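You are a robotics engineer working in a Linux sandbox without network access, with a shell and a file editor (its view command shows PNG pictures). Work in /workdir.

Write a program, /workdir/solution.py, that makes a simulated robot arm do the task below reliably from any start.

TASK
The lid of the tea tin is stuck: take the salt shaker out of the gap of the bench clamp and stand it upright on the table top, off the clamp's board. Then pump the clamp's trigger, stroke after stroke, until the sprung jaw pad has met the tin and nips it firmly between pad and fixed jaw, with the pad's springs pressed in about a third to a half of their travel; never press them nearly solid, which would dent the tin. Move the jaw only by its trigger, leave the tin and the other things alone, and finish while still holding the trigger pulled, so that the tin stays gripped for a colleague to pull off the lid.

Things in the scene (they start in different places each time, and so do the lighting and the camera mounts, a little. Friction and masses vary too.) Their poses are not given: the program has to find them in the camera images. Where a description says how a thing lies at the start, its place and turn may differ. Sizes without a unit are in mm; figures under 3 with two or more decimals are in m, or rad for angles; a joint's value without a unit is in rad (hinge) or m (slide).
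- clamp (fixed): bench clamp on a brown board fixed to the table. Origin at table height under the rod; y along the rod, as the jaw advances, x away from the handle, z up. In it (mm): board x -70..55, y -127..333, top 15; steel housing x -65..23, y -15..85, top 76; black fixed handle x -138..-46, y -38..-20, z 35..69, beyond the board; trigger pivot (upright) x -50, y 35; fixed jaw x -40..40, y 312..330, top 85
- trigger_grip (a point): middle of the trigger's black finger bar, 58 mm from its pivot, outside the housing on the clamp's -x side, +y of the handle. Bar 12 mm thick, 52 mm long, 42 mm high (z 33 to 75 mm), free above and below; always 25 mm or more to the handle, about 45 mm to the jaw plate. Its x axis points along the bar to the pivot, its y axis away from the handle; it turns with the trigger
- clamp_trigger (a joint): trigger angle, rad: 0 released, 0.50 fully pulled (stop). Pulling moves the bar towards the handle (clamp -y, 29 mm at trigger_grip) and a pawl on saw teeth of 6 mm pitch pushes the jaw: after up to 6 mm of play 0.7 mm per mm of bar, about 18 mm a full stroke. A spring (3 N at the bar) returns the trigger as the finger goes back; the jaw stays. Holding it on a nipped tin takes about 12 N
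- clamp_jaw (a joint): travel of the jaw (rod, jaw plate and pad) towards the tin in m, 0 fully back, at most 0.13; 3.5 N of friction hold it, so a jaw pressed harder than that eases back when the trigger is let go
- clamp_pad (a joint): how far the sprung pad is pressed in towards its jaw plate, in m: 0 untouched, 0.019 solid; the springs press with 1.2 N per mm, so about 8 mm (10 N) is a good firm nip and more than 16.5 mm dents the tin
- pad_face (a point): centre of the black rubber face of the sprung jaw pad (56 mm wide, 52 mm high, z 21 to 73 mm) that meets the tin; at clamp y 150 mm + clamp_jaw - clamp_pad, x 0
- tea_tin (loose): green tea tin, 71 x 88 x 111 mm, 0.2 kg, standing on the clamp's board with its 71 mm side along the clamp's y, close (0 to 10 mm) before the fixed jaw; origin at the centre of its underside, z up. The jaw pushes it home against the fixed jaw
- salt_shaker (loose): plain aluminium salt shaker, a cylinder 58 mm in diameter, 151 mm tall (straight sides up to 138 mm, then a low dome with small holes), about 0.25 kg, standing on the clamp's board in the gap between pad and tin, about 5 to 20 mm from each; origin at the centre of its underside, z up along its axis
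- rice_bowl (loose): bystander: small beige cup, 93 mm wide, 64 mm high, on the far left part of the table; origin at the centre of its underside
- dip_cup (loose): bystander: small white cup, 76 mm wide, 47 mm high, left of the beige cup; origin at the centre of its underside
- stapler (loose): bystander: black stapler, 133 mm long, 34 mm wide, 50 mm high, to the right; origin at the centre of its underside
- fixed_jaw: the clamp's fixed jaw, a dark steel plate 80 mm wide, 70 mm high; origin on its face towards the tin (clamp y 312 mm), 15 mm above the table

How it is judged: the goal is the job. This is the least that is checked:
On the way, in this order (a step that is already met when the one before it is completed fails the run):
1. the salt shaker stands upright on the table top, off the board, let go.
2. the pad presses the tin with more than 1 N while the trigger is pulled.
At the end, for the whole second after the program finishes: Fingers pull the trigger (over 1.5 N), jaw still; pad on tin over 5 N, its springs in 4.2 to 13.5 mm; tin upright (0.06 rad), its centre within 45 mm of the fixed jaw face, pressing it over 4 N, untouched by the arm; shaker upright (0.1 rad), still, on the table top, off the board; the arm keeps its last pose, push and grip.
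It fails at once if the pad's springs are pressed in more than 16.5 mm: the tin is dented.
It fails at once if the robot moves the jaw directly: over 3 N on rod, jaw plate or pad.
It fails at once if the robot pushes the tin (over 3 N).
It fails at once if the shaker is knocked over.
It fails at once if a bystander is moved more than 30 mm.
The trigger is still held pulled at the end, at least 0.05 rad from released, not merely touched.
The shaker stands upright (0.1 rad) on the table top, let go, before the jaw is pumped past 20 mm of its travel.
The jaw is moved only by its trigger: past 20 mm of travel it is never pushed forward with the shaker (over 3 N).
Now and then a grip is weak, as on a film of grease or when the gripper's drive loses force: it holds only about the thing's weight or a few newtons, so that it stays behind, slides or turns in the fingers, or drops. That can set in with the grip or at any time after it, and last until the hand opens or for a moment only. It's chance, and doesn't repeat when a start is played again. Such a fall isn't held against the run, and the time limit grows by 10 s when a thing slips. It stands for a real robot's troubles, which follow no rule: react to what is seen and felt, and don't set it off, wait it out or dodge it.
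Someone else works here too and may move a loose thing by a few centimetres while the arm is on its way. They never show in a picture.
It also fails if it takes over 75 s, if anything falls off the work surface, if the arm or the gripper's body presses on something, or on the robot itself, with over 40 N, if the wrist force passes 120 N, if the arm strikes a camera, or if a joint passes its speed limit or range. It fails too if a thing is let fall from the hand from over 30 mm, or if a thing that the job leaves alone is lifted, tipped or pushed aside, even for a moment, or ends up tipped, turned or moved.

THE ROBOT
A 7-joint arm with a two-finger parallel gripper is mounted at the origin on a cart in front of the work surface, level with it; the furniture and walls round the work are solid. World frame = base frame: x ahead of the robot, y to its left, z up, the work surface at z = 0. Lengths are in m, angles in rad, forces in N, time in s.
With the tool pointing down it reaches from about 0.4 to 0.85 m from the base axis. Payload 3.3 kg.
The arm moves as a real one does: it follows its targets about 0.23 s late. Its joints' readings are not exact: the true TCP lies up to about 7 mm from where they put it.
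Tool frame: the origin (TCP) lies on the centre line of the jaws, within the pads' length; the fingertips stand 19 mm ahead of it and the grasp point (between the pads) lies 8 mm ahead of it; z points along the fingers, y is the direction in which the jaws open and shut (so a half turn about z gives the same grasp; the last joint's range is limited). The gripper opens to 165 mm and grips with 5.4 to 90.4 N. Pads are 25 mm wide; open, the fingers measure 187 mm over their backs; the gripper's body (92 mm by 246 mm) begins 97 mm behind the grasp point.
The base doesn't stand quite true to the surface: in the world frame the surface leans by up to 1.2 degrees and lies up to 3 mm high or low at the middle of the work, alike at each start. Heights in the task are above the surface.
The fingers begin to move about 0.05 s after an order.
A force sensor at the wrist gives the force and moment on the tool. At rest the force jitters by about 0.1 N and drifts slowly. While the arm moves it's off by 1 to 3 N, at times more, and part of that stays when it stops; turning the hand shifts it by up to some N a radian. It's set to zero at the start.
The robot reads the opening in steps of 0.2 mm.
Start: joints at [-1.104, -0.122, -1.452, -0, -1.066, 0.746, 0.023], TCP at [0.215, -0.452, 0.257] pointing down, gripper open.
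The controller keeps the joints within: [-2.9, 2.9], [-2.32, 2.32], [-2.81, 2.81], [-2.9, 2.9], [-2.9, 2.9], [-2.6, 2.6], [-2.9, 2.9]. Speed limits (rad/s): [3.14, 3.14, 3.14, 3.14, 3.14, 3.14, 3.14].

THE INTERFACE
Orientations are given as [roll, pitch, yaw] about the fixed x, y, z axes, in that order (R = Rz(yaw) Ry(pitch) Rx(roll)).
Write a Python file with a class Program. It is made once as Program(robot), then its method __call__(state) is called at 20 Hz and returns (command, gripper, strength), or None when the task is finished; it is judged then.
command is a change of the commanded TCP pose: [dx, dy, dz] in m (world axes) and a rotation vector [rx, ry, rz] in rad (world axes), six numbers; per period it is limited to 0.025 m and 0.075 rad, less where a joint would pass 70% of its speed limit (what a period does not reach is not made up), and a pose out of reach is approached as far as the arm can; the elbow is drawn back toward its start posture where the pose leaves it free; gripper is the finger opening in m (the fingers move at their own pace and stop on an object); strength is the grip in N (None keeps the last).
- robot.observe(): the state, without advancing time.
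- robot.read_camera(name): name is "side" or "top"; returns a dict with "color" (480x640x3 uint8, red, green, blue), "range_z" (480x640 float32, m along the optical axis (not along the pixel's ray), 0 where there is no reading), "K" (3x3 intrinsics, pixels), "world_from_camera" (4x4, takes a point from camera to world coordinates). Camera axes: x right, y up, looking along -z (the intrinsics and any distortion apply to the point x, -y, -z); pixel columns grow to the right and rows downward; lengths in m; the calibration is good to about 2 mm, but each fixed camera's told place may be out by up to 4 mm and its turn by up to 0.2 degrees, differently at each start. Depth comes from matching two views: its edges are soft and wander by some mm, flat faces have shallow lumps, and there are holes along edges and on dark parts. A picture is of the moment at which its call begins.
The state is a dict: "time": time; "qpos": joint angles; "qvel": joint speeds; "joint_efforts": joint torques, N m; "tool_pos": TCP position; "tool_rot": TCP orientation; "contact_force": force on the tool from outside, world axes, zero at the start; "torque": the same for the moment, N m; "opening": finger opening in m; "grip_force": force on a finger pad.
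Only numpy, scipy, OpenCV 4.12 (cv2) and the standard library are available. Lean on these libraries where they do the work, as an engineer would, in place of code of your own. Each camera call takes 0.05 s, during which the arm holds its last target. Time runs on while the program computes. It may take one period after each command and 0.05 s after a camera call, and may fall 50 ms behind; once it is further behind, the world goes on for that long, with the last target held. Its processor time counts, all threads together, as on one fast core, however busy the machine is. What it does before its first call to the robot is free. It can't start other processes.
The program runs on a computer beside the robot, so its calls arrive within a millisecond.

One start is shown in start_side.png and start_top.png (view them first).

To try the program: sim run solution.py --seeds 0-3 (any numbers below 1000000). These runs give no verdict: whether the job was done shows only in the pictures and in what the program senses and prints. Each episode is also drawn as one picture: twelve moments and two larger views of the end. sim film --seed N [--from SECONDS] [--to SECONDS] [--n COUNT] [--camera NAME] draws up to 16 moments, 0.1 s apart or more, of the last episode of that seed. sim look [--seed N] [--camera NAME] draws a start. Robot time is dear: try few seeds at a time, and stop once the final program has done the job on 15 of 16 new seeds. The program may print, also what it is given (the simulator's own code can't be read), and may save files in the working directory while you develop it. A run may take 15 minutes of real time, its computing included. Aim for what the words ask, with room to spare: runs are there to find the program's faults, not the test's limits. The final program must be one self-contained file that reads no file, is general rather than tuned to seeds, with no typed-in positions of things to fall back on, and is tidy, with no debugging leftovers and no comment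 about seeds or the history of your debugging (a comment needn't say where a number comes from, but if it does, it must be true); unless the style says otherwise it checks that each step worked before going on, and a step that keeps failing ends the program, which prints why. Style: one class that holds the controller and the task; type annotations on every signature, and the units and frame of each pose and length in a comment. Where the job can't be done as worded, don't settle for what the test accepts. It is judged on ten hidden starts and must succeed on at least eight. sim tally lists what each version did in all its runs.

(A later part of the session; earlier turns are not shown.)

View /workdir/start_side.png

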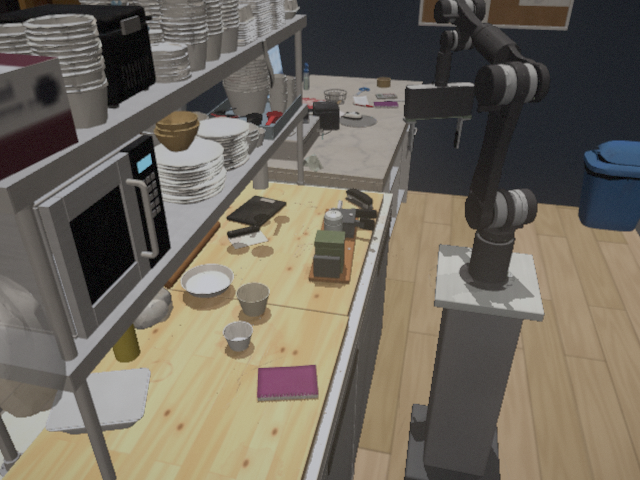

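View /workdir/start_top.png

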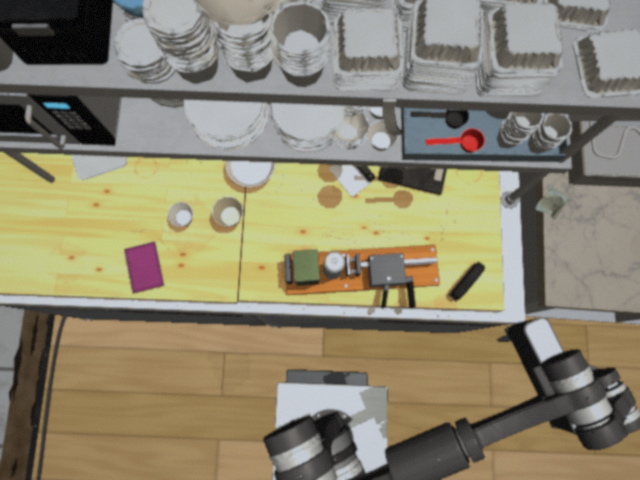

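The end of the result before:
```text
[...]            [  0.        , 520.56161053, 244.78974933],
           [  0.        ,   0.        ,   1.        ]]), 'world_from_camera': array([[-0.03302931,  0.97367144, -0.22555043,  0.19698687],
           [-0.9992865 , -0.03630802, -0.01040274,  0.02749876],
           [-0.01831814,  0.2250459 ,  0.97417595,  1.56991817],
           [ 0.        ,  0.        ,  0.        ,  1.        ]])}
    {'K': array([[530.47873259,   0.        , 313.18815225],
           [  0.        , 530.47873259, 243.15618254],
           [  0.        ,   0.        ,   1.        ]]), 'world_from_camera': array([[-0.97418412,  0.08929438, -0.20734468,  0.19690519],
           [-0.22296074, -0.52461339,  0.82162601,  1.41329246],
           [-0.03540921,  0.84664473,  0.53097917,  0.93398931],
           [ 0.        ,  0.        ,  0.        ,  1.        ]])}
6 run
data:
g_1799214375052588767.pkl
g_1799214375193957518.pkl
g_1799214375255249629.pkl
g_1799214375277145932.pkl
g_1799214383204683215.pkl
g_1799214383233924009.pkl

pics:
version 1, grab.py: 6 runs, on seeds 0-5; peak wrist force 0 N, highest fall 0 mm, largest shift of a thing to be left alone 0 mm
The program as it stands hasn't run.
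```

```bash
cd /workdir/data; mv g_1799214375193957518.pkl s0.pkl; mv g_1799214375255249629.pkl s1.pkl; mv g_1799214375277145932.pkl s2.pkl; mv g_1799214375052588767.pkl s3.pkl; mv g_1799214383233924009.pkl s4.pkl; mv g_1799214383204683215.pkl s5.pkl; cd ..
cat > viz.py <<'E'
import numpy as np, pickle, cv2
def cloud(c):
    z=c['range_z'];K=c['K'];T=c['world_from_camera']
    v,u=np.mgrid[:480,:640]
    p=np.stack([(u-K[0,2])/K[0,0]*z,-(v-K[1,2])/K[1,1]*z,-z],-1)
    P=p@T[:3,:3].T+T[:3,3]; P[z==0]=np.nan
    return P
def load(i): return pickle.load(open(f'data/s{i}.pkl','rb'))
def cm(h,lo,hi):
    im=cv2.applyColorMap((np.clip((np.nan_to_num(h)-lo)/(hi-lo),0,1)*255).astype(np.uint8),cv2.COLORMAP_TURBO); im[np.isnan(h)]=0; return im
if __name__=='__main__':
    rows=[]
    for i in range(6):
        c=load(i)['top'][0];P=cloud(c)
        s=np.s_[200:340,250:510]
        rows.append(cv2.resize(np.hstack([c['color'][s][...,::-1],cm(P[...,2],-.02,.17)[s]]),None,fx=3,fy=3,interpolation=cv2.INTER_NEAREST))
    cv2.imwrite('a.png',np.vstack(rows[:3]));cv2.imwrite('b.png',np.vstack(rows[3:]))
    d=load(0)
    cv2.imwrite('c.png',np.vstack([np.hstack([cm(cloud(d[n][0])[...,2],-.03,.03),cm(cloud(d[n][0])[...,2],0,1)]) for n in('top','side')]))
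E
python3 viz.py
```

View /workdir/a.png

View /workdir/b.png

View /workdir/c.png

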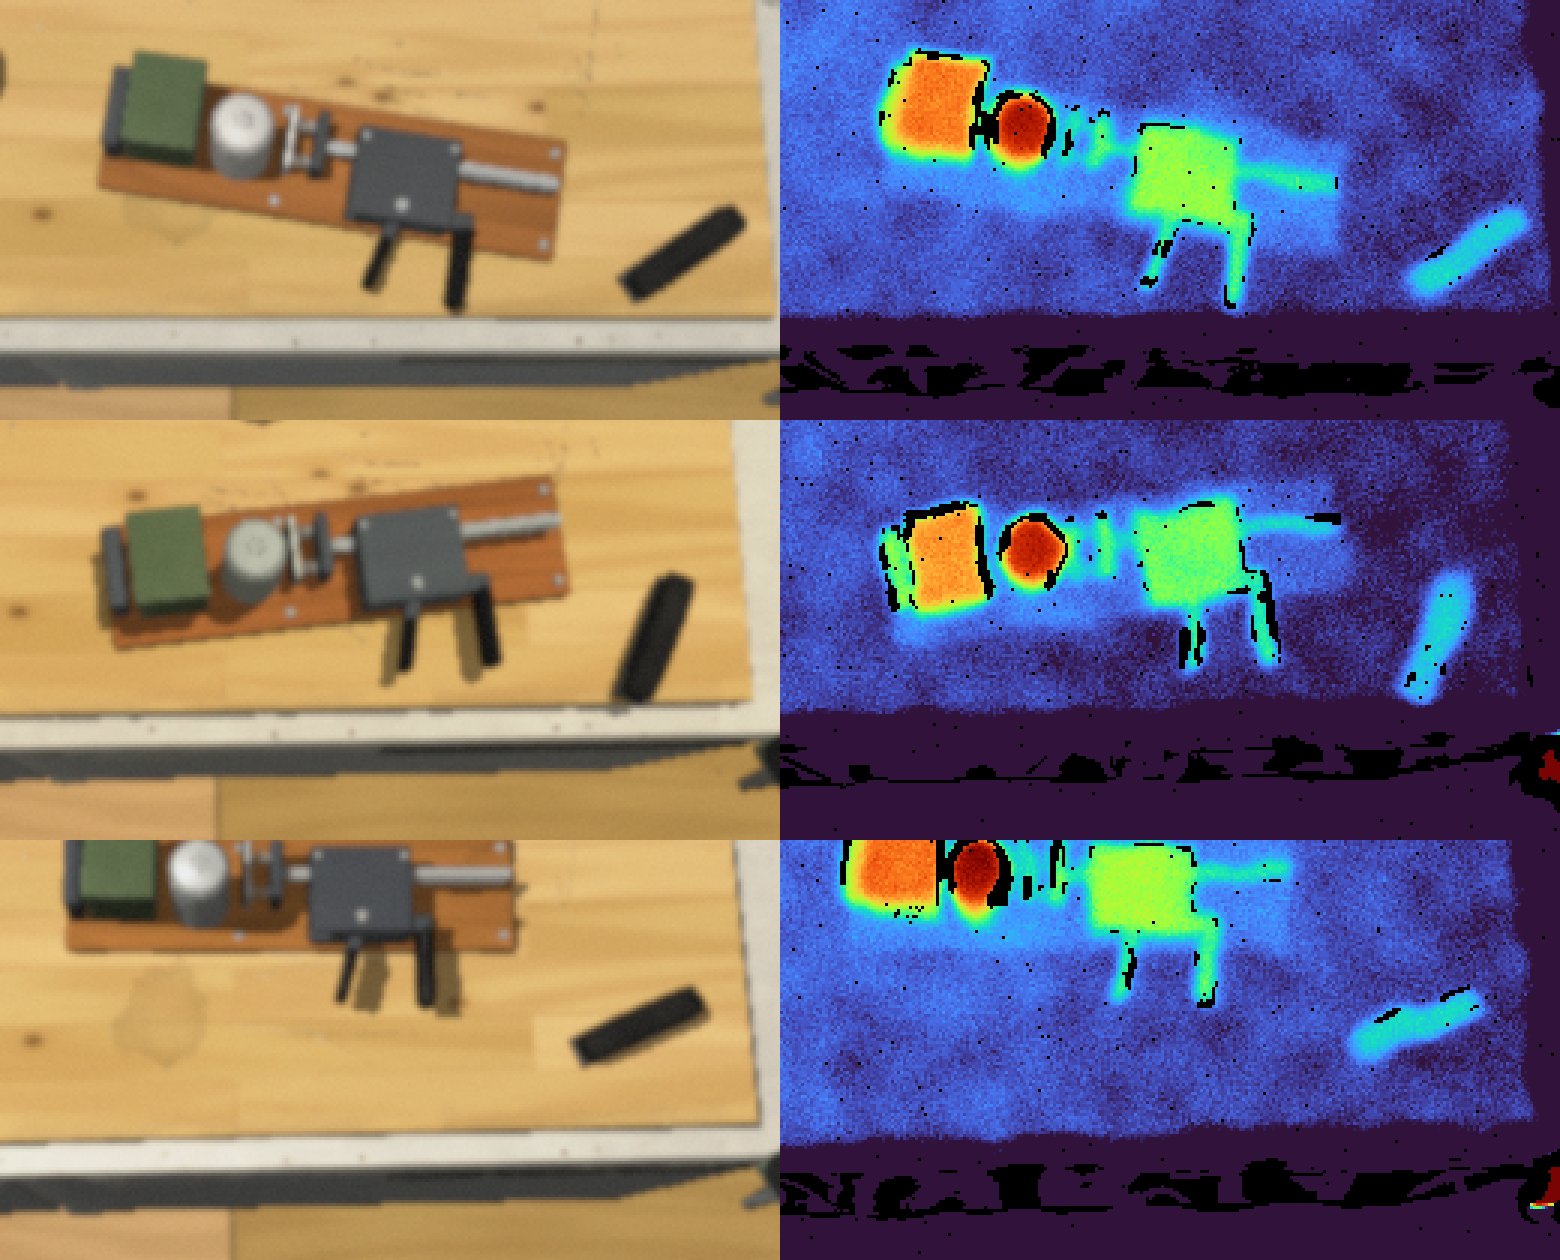

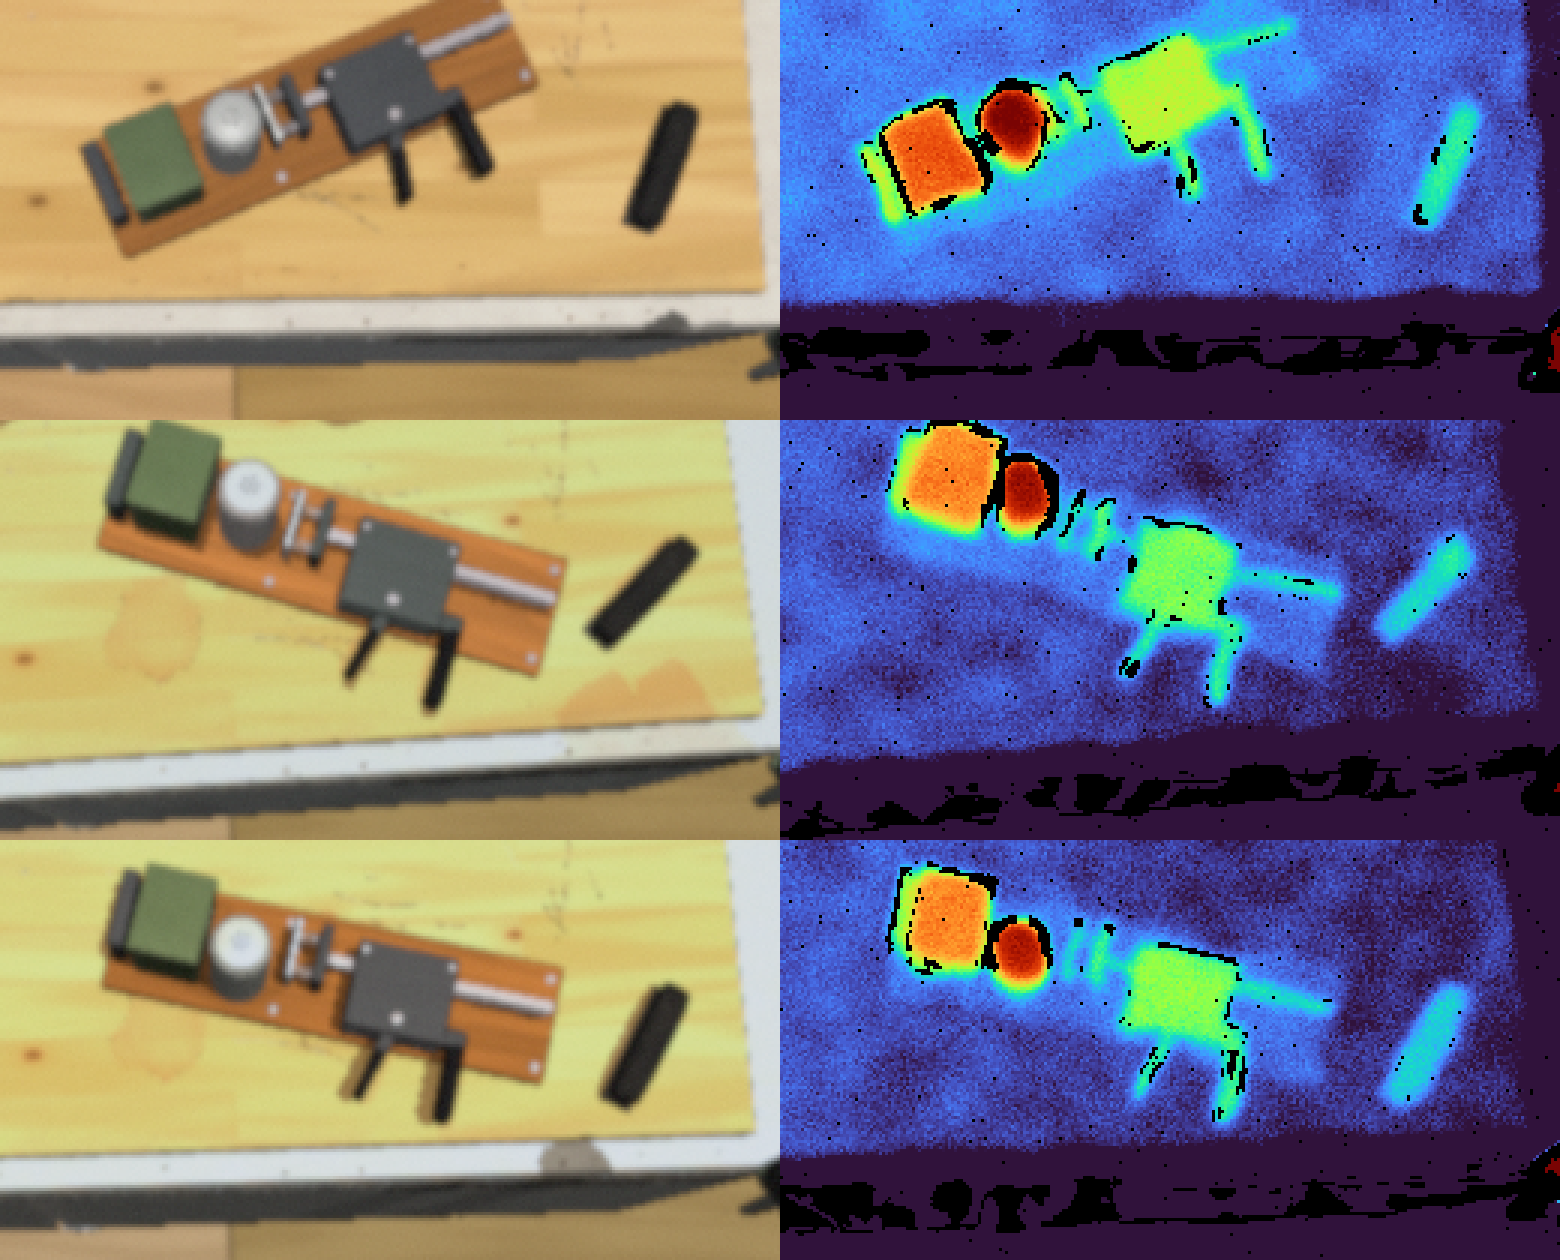

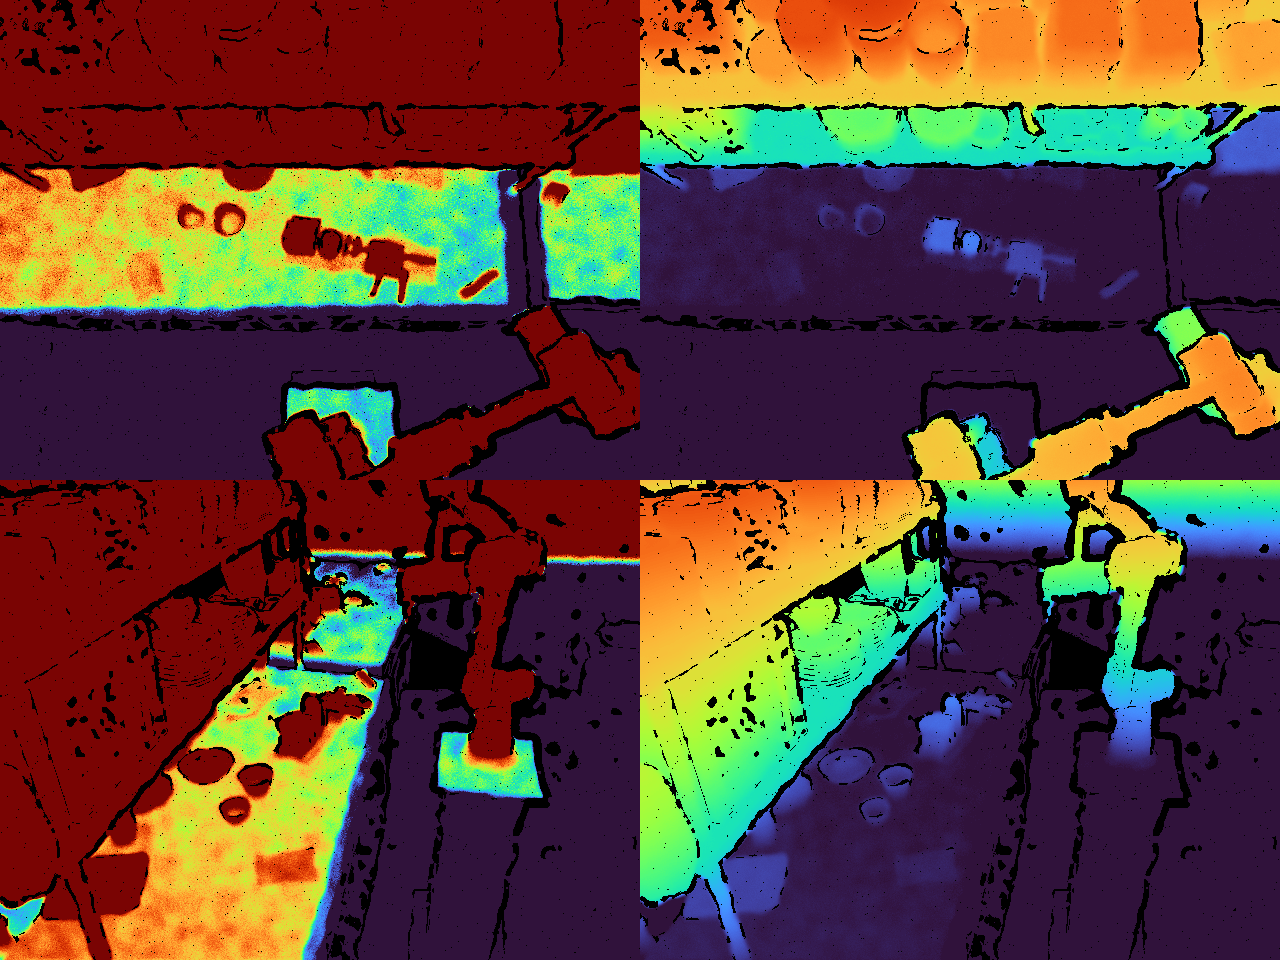

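```bash
cd /workdir; cat > v2.py <<'E'
from viz import *
im=np.zeros((1100,1300,3),np.uint8)
d=load(0)
for n,col in(('top',(0,255,0)),('side',(0,128,255))):
    P=cloud(d[n][0]).reshape(-1,3);P=P[np.isfinite(P[:,0])]
    P=P[(abs(P[:,1])<.55)&(P[:,0]>-.2)&(P[:,0]<1.09)&(P[:,2]>-.09)&(P[:,2]<.99)]
    im[(1000-P[:,2]*1000).astype(int),(200+P[:,0]*1000).astype(int)]=col
for k in range(13):
    cv2.line(im,(k*100,0),(k*100,1100),(70,70,70));cv2.line(im,(0,k*100),(1300,k*100),(70,70,70))
    cv2.putText(im,f'{k/10-.2:.1f}',(k*100,1090),0,.5,(255,255,255));cv2.putText(im,f'{1-k/10:.1f}',(0,k*100),0,.5,(255,255,255))
cv2.imwrite('a.png',im)
for i in range(6):
    d=load(i)
    for n in('top','side'):
        P=cloud(d[n][0]).reshape(-1,3);P=P[np.isfinite(P[:,0])]
        Q=P[(abs(P[:,2])<.03)&(P[:,0]>.38)&(P[:,0]<.8)&(abs(P[:,1])<.5)]
        A=np.c_[Q[:,0]-.55,Q[:,1],np.ones(len(Q))];m=np.ones(len(Q),bool)
        for t in(.012,.008,.006,.005,.005):
            w=np.linalg.lstsq(A[m],Q[m,2],rcond=None)[0];m=abs(A@w-Q[:,2])<t
        S=P[(P[:,2]>.25)&(P[:,2]<.45)&(P[:,0]>.45)&(abs(P[:,1])<.3)]
        z0,z1=d[n][0]['range_z'],d[n][1]['range_z'];ok=(z0>0)&(z1>0)
        print(i,n,w.round(4),np.std((A@w-Q[:,2])[m]).round(4),np.percentile(S[:,0],1).round(3),np.median(abs(z0-z1)[ok]),np.std(d[n][0]['color'].astype(float)-d[n][1]['color']))
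d=load(0)
cv2.imwrite('b.png',np.hstack([cv2.resize(d['side'][0]['color'][0:320,260:580,::-1],None,fx=3,fy=3,interpolation=cv2.INTER_CUBIC)]))
E
python3 v2.py
```

View /workdir/a.png

View /workdir/b.png

```text
0 top [ 0.0187  0.0157 -0.003 ] 0.0027 0.713 0.003785491 1.8280258460558643
0 side [ 0.0087  0.0137 -0.0002] 0.0025 0.701 0.004822731 2.2231841431486696
1 top [ 0.0138  0.0159 -0.0085] 0.0027 0.705 0.0039663017 1.8285879451468952
1 side [0.0145 0.0139 0.0032] 0.0026 0.7 0.0049208403 2.1590746566129124
2 top [ 0.0182  0.0158 -0.0015] 0.0027 0.711 0.0040070415 1.8404404777055723
2 side [ 0.0218  0.017  -0.0108] 0.0026 0.714 0.0047779083 2.0862973589469345
3 top [0.0129 0.0113 0.0056] 0.0027 0.707 0.00397557 1.8191460047620402
3 side [0.0199 0.0095 0.0067] 0.0025 0.702 0.0047112405 2.4013047605258424
4 top [ 0.0182  0.0132 -0.0053] 0.0027 0.706 0.0038001537 1.8704972159060351
4 side [ 0.0177  0.0163 -0.0067] 0.0026 0.707 0.0049517155 2.182421081207132
5 top [ 0.0139  0.0164 -0.0065] 0.0027 0.708 0.004061699 1.8773890626282186
5 side [ 0.0106  0.0156 -0.0034] 0.0026 0.707 0.004707575 2.4557169566016075
```

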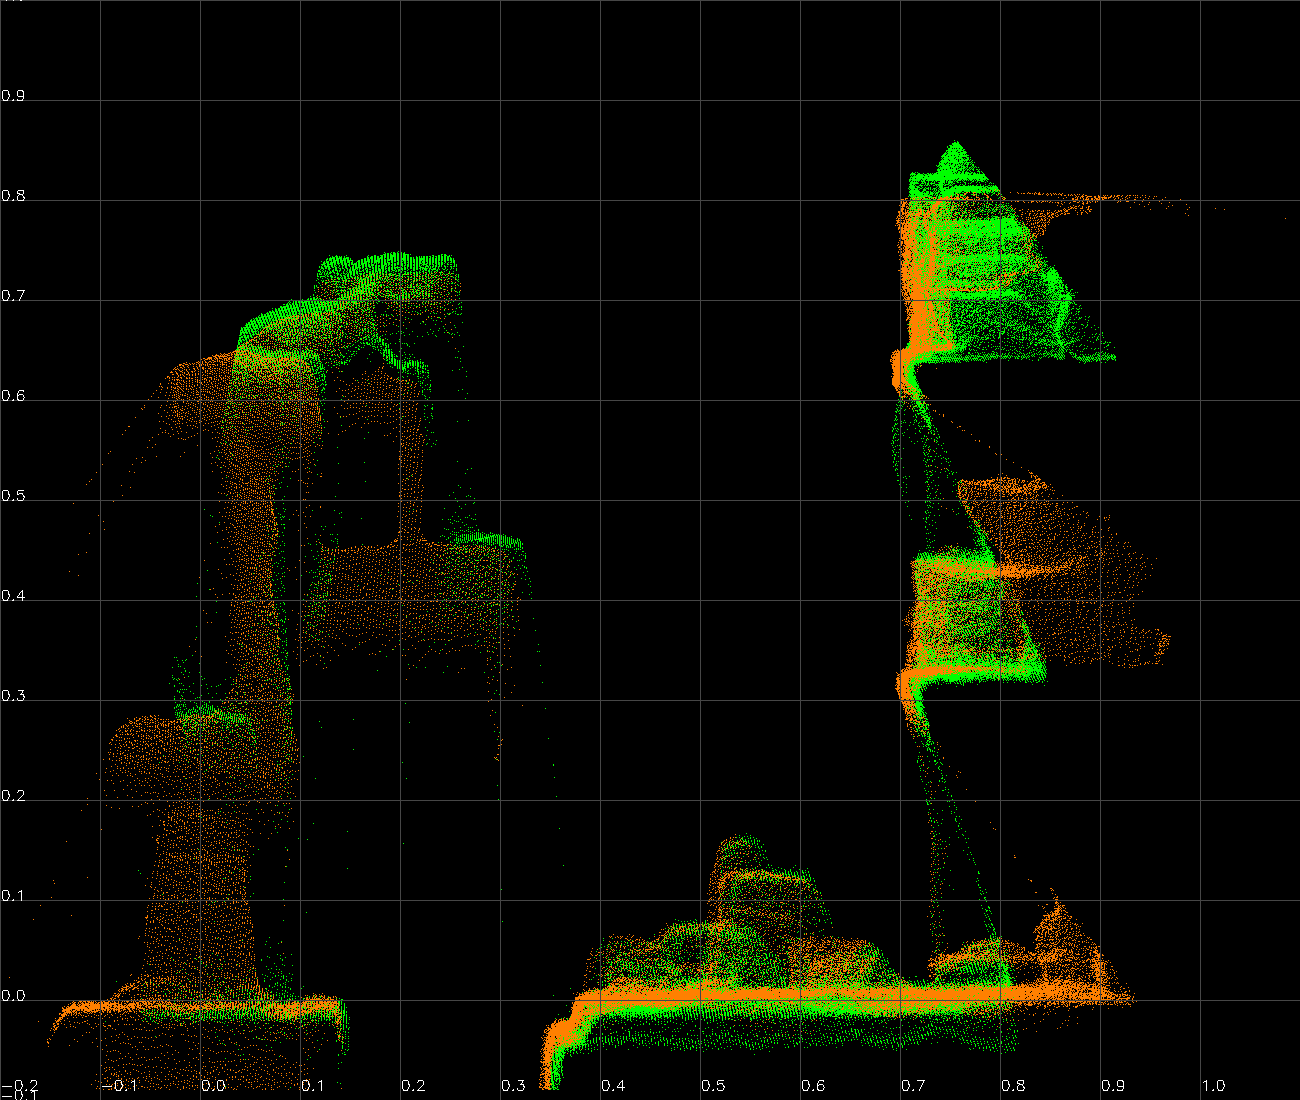

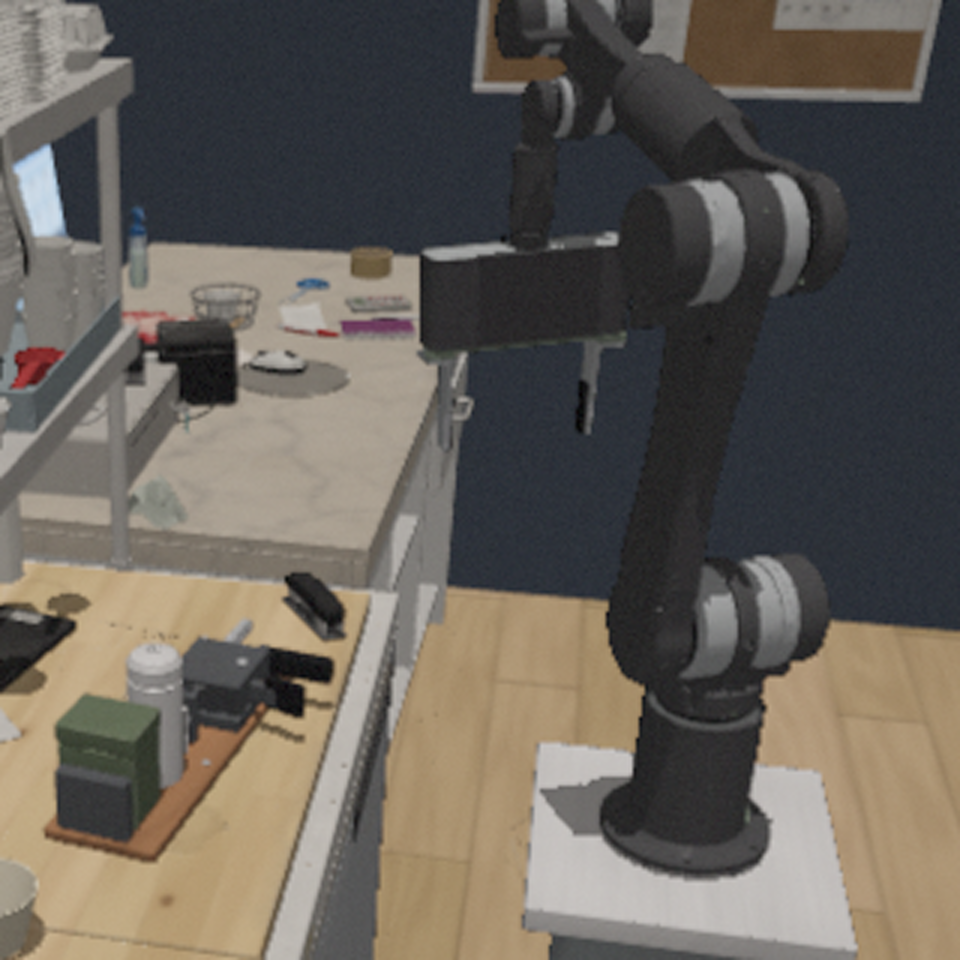

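```bash
cd /workdir; cat > p1.py <<'E'
from viz import *
import time
from scipy import ndimage, optimize
from scipy.spatial.transform import Rotation as Rot
BOX={'board':(-70,55,-127,333,15),'housing':(-65,23,-15,85,76),'handle':(-138,-46,-38,-20,69),'fixed':(-40,40,312,330,85),'tin':(-44,44,236,307,126)}
BOX={k:np.array(v)/1000 for k,v in BOX.items()}
def merge(fr):
    z=np.array([f['range_z'] for f in fr]);n=(z>0).sum(0)
    return dict(fr[0],range_z=z.sum(0)/np.maximum(n,1),color=np.mean([f['color'] for f in fr],0).astype(np.float32))
def tf(T,p): return p@T[:3,:3].T+T[:3,3]
def proj(c,P):
    q=tf(np.linalg.inv(c['world_from_camera']),P)*[1,-1,-1]@c['K'].T
    return q[...,:2]/q[...,2:]
def samp(c,P):
    uv=proj(c,P)
    return np.stack([ndimage.map_coordinates(c['color'][...,k],[uv[...,1],uv[...,0]],order=1) for k in range(3)],-1)
def table(c):
    P=cloud(c).reshape(-1,3);P=P[np.isfinite(P[:,0])]
    Q=P[(abs(P[:,2])<.03)&(P[:,0]>.38)&(P[:,0]<.8)&(abs(P[:,1])<.5)]
    A=np.c_[Q[:,0],Q[:,1],np.ones(len(Q))];m=np.ones(len(Q),bool)
    for t in(.012,.008,.006,.005,.005):
        w=np.linalg.lstsq(A[m],Q[m,2],rcond=None)[0];m=abs(A@w-Q[:,2])<t
    T=np.eye(4);T[:3,:3]=Rot.from_rotvec([w[1],-w[0],0]).as_matrix();T[2,3]=w[2]
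    return T,tf(np.linalg.inv(T),P)
def planar(p):
    T=np.eye(4);T[:3,:3]=Rot.from_euler('z',p[2]).as_matrix();T[:2,3]=p[:2];return T
C=.004;O=np.array([.1,-.7]);N=(220,350)
def hmap(P):
    ij=np.round((P[:,:2]-O)/C).astype(int);ok=(ij>=0).all(1)&(ij<N).all(1)&(P[:,2]<.22)
    H=np.full(N,-1,np.float32);np.maximum.at(H,tuple(ij[ok].T),P[ok,2].astype(np.float32));return H
def coarse(H):
    H=np.where(H<-.9,cv2.dilate(H,np.ones((3,3))),H).clip(0,.13)
    g=np.stack(np.mgrid[-50:51,-65:66],-1)*C;best=(1e9,)
    for a in np.radians(np.arange(-45,46,2.)):
        R=planar([0,0,a])[:2,:2];q=g@R+[0,.1];t=np.zeros(g.shape[:2],np.float32)
        for b in BOX.values(): t[(q[...,0]>b[0])&(q[...,0]<b[1])&(q[...,1]>b[2])&(q[...,1]<b[3])]=b[4]
        r=-cv2.matchTemplate(H,t,cv2.TM_CCOEFF_NORMED);i=np.unravel_index(r.argmin(),r.shape)
        if r[i]<best[0]: best=(r[i],np.r_[O+(np.array(i)+[50,65])*C-R@[0,.1],a])
    return best
EDG=np.array([(55,-120,55,130,15),(-70,100,-70,325,15),(-70,-120,-70,-50,15),(-65,-127,-15,-127,15),(15,-127,50,-127,15),
 (23,-10,23,80,76),(-40,-15,-12,-15,76),(-135,-38,-75,-38,69),(-35,330,35,330,85)])/1000
def fine(c,T,p):
    pts=[];nr=[]
    for x0,y0,x1,y1,z in EDG:
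        L=np.hypot(x1-x0,y1-y0);n=int(L/.003)
        pts.append(np.linspace([x0,y0,z],[x1,y1,z],n));nr.append(np.tile([(y1-y0)/L,-(x1-x0)/L,0],(n,1)))
    pts=np.vstack(pts);nr=np.vstack(nr)
    for w in(.005,.0025):
        both=np.array([pts+nr*w,pts-nr*w])
        def f(q):
            s=samp(c,tf(T@planar(q),both));return -np.linalg.norm(s[0]-s[1],axis=1).mean()
        r=optimize.minimize(f,p,method='Nelder-Mead',options=dict(initial_simplex=np.vstack([p,p+np.diag([.003,.003,.015])]),xatol=1e-4,fatol=.05));p=r.x
    return p,r.fun
def rect(c,F,z,x0,x1,y0,y1,s=.0005):
    X,Y=np.meshgrid(np.arange(x1,x0,-s),np.arange(y1,y0,-s),indexing='ij')
    uv=proj(c,tf(F,np.stack([X,Y,X*0+z],-1))).astype(np.float32)
    return cv2.remap(c['color'],uv[...,0],uv[...,1],cv2.INTER_CUBIC).clip(0,255).astype(np.uint8)[...,::-1].copy()
if __name__=='__main__':
  rows=[]
  for i in range(6):
    c=merge(load(i)['top']);t=time.process_time();T,P=table(c);s,p0=coarse(hmap(P));p,f=fine(c,T,p0);F=T@planar(p)
    Q=tf(np.linalg.inv(planar(p)),P);S=Q[(Q[:,2]>.145)&(Q[:,2]<.18)&(abs(Q[:,0])<.06)&(abs(Q[:,1]-.19)<.08)];m=S.mean(0)
    print(i,s,p0.round(4),p.round(4),f,time.process_time()-t,m.round(4),tf(F,m).round(3))
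    im=rect(c,F,.076,-.15,.07,-.14,.35)
    px=lambda x,y:(int(round((.35-y)*2000)),int(round((.07-x)*2000)))
    for k in('housing','handle','fixed'):
        b=BOX[k];cv2.rectangle(im,px(b[0],b[2]),px(b[1],b[3]),(0,255,0))
    cv2.drawMarker(im,px(-.05,.035),(0,0,255));cv2.line(im,px(-.028,.15),px(.028,.15),(0,255,0));cv2.line(im,px(-.05,.035),px(-.05-.084*np.cos(.25),.035+.084*np.sin(.25)),(0,255,0))
    im2=rect(c,F,.153,-.15,.07,.1,.35);cv2.circle(im2,px(*m[:2]),58,(0,0,255))
    rows.append(np.hstack([im,im2]))
  cv2.imwrite('a.png',np.vstack(rows[:3]));cv2.imwrite('b.png',np.vstack(rows[3:]))
E
python3 p1.py
```

View /workdir/a.png

View /workdir/b.png

```text
0 -0.793294 [ 0.5289 -0.1662 -0.192 ] [ 0.5264 -0.1684 -0.1633] -66.18511962890625 0.459835773 [-0.014   0.1958  0.1571] [0.542 0.025 0.154]
1 -0.80682415 [ 0.5522 -0.1913  0.1222] [ 0.5433 -0.1881  0.1059] -61.671512603759766 0.43528125299999987 [-0.0111  0.1905  0.1587] [ 0.51  -0.002  0.149]
2 -0.7296617 [ 0.6463 -0.144  -0.0175] [ 0.6387 -0.1438 -0.0221] -61.78999328613281 0.5012828979999999 [-0.0224  0.1977  0.1597] [0.618 0.052 0.16 ]
3 -0.7458454 [ 0.6078 -0.1494  0.3665] [ 0.6093 -0.1471  0.3878] -70.41593170166016 0.5171241259999997 [-0.0078  0.1894  0.1593] [0.528 0.023 0.165]
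4 -0.7586912 [ 0.5362 -0.1894 -0.3665] [ 0.5354 -0.1862 -0.3568] -69.28514099121094 0.505897858 [-0.0051  0.195   0.1602] [ 0.596 -0.004  0.155]
5 -0.78167284 [ 0.5301 -0.1846 -0.2618] [ 0.5333 -0.1836 -0.253 ] -72.66011810302734 0.5161866740000001 [-0.0339  0.1959  0.1584] [0.548 0.012 0.152]
```

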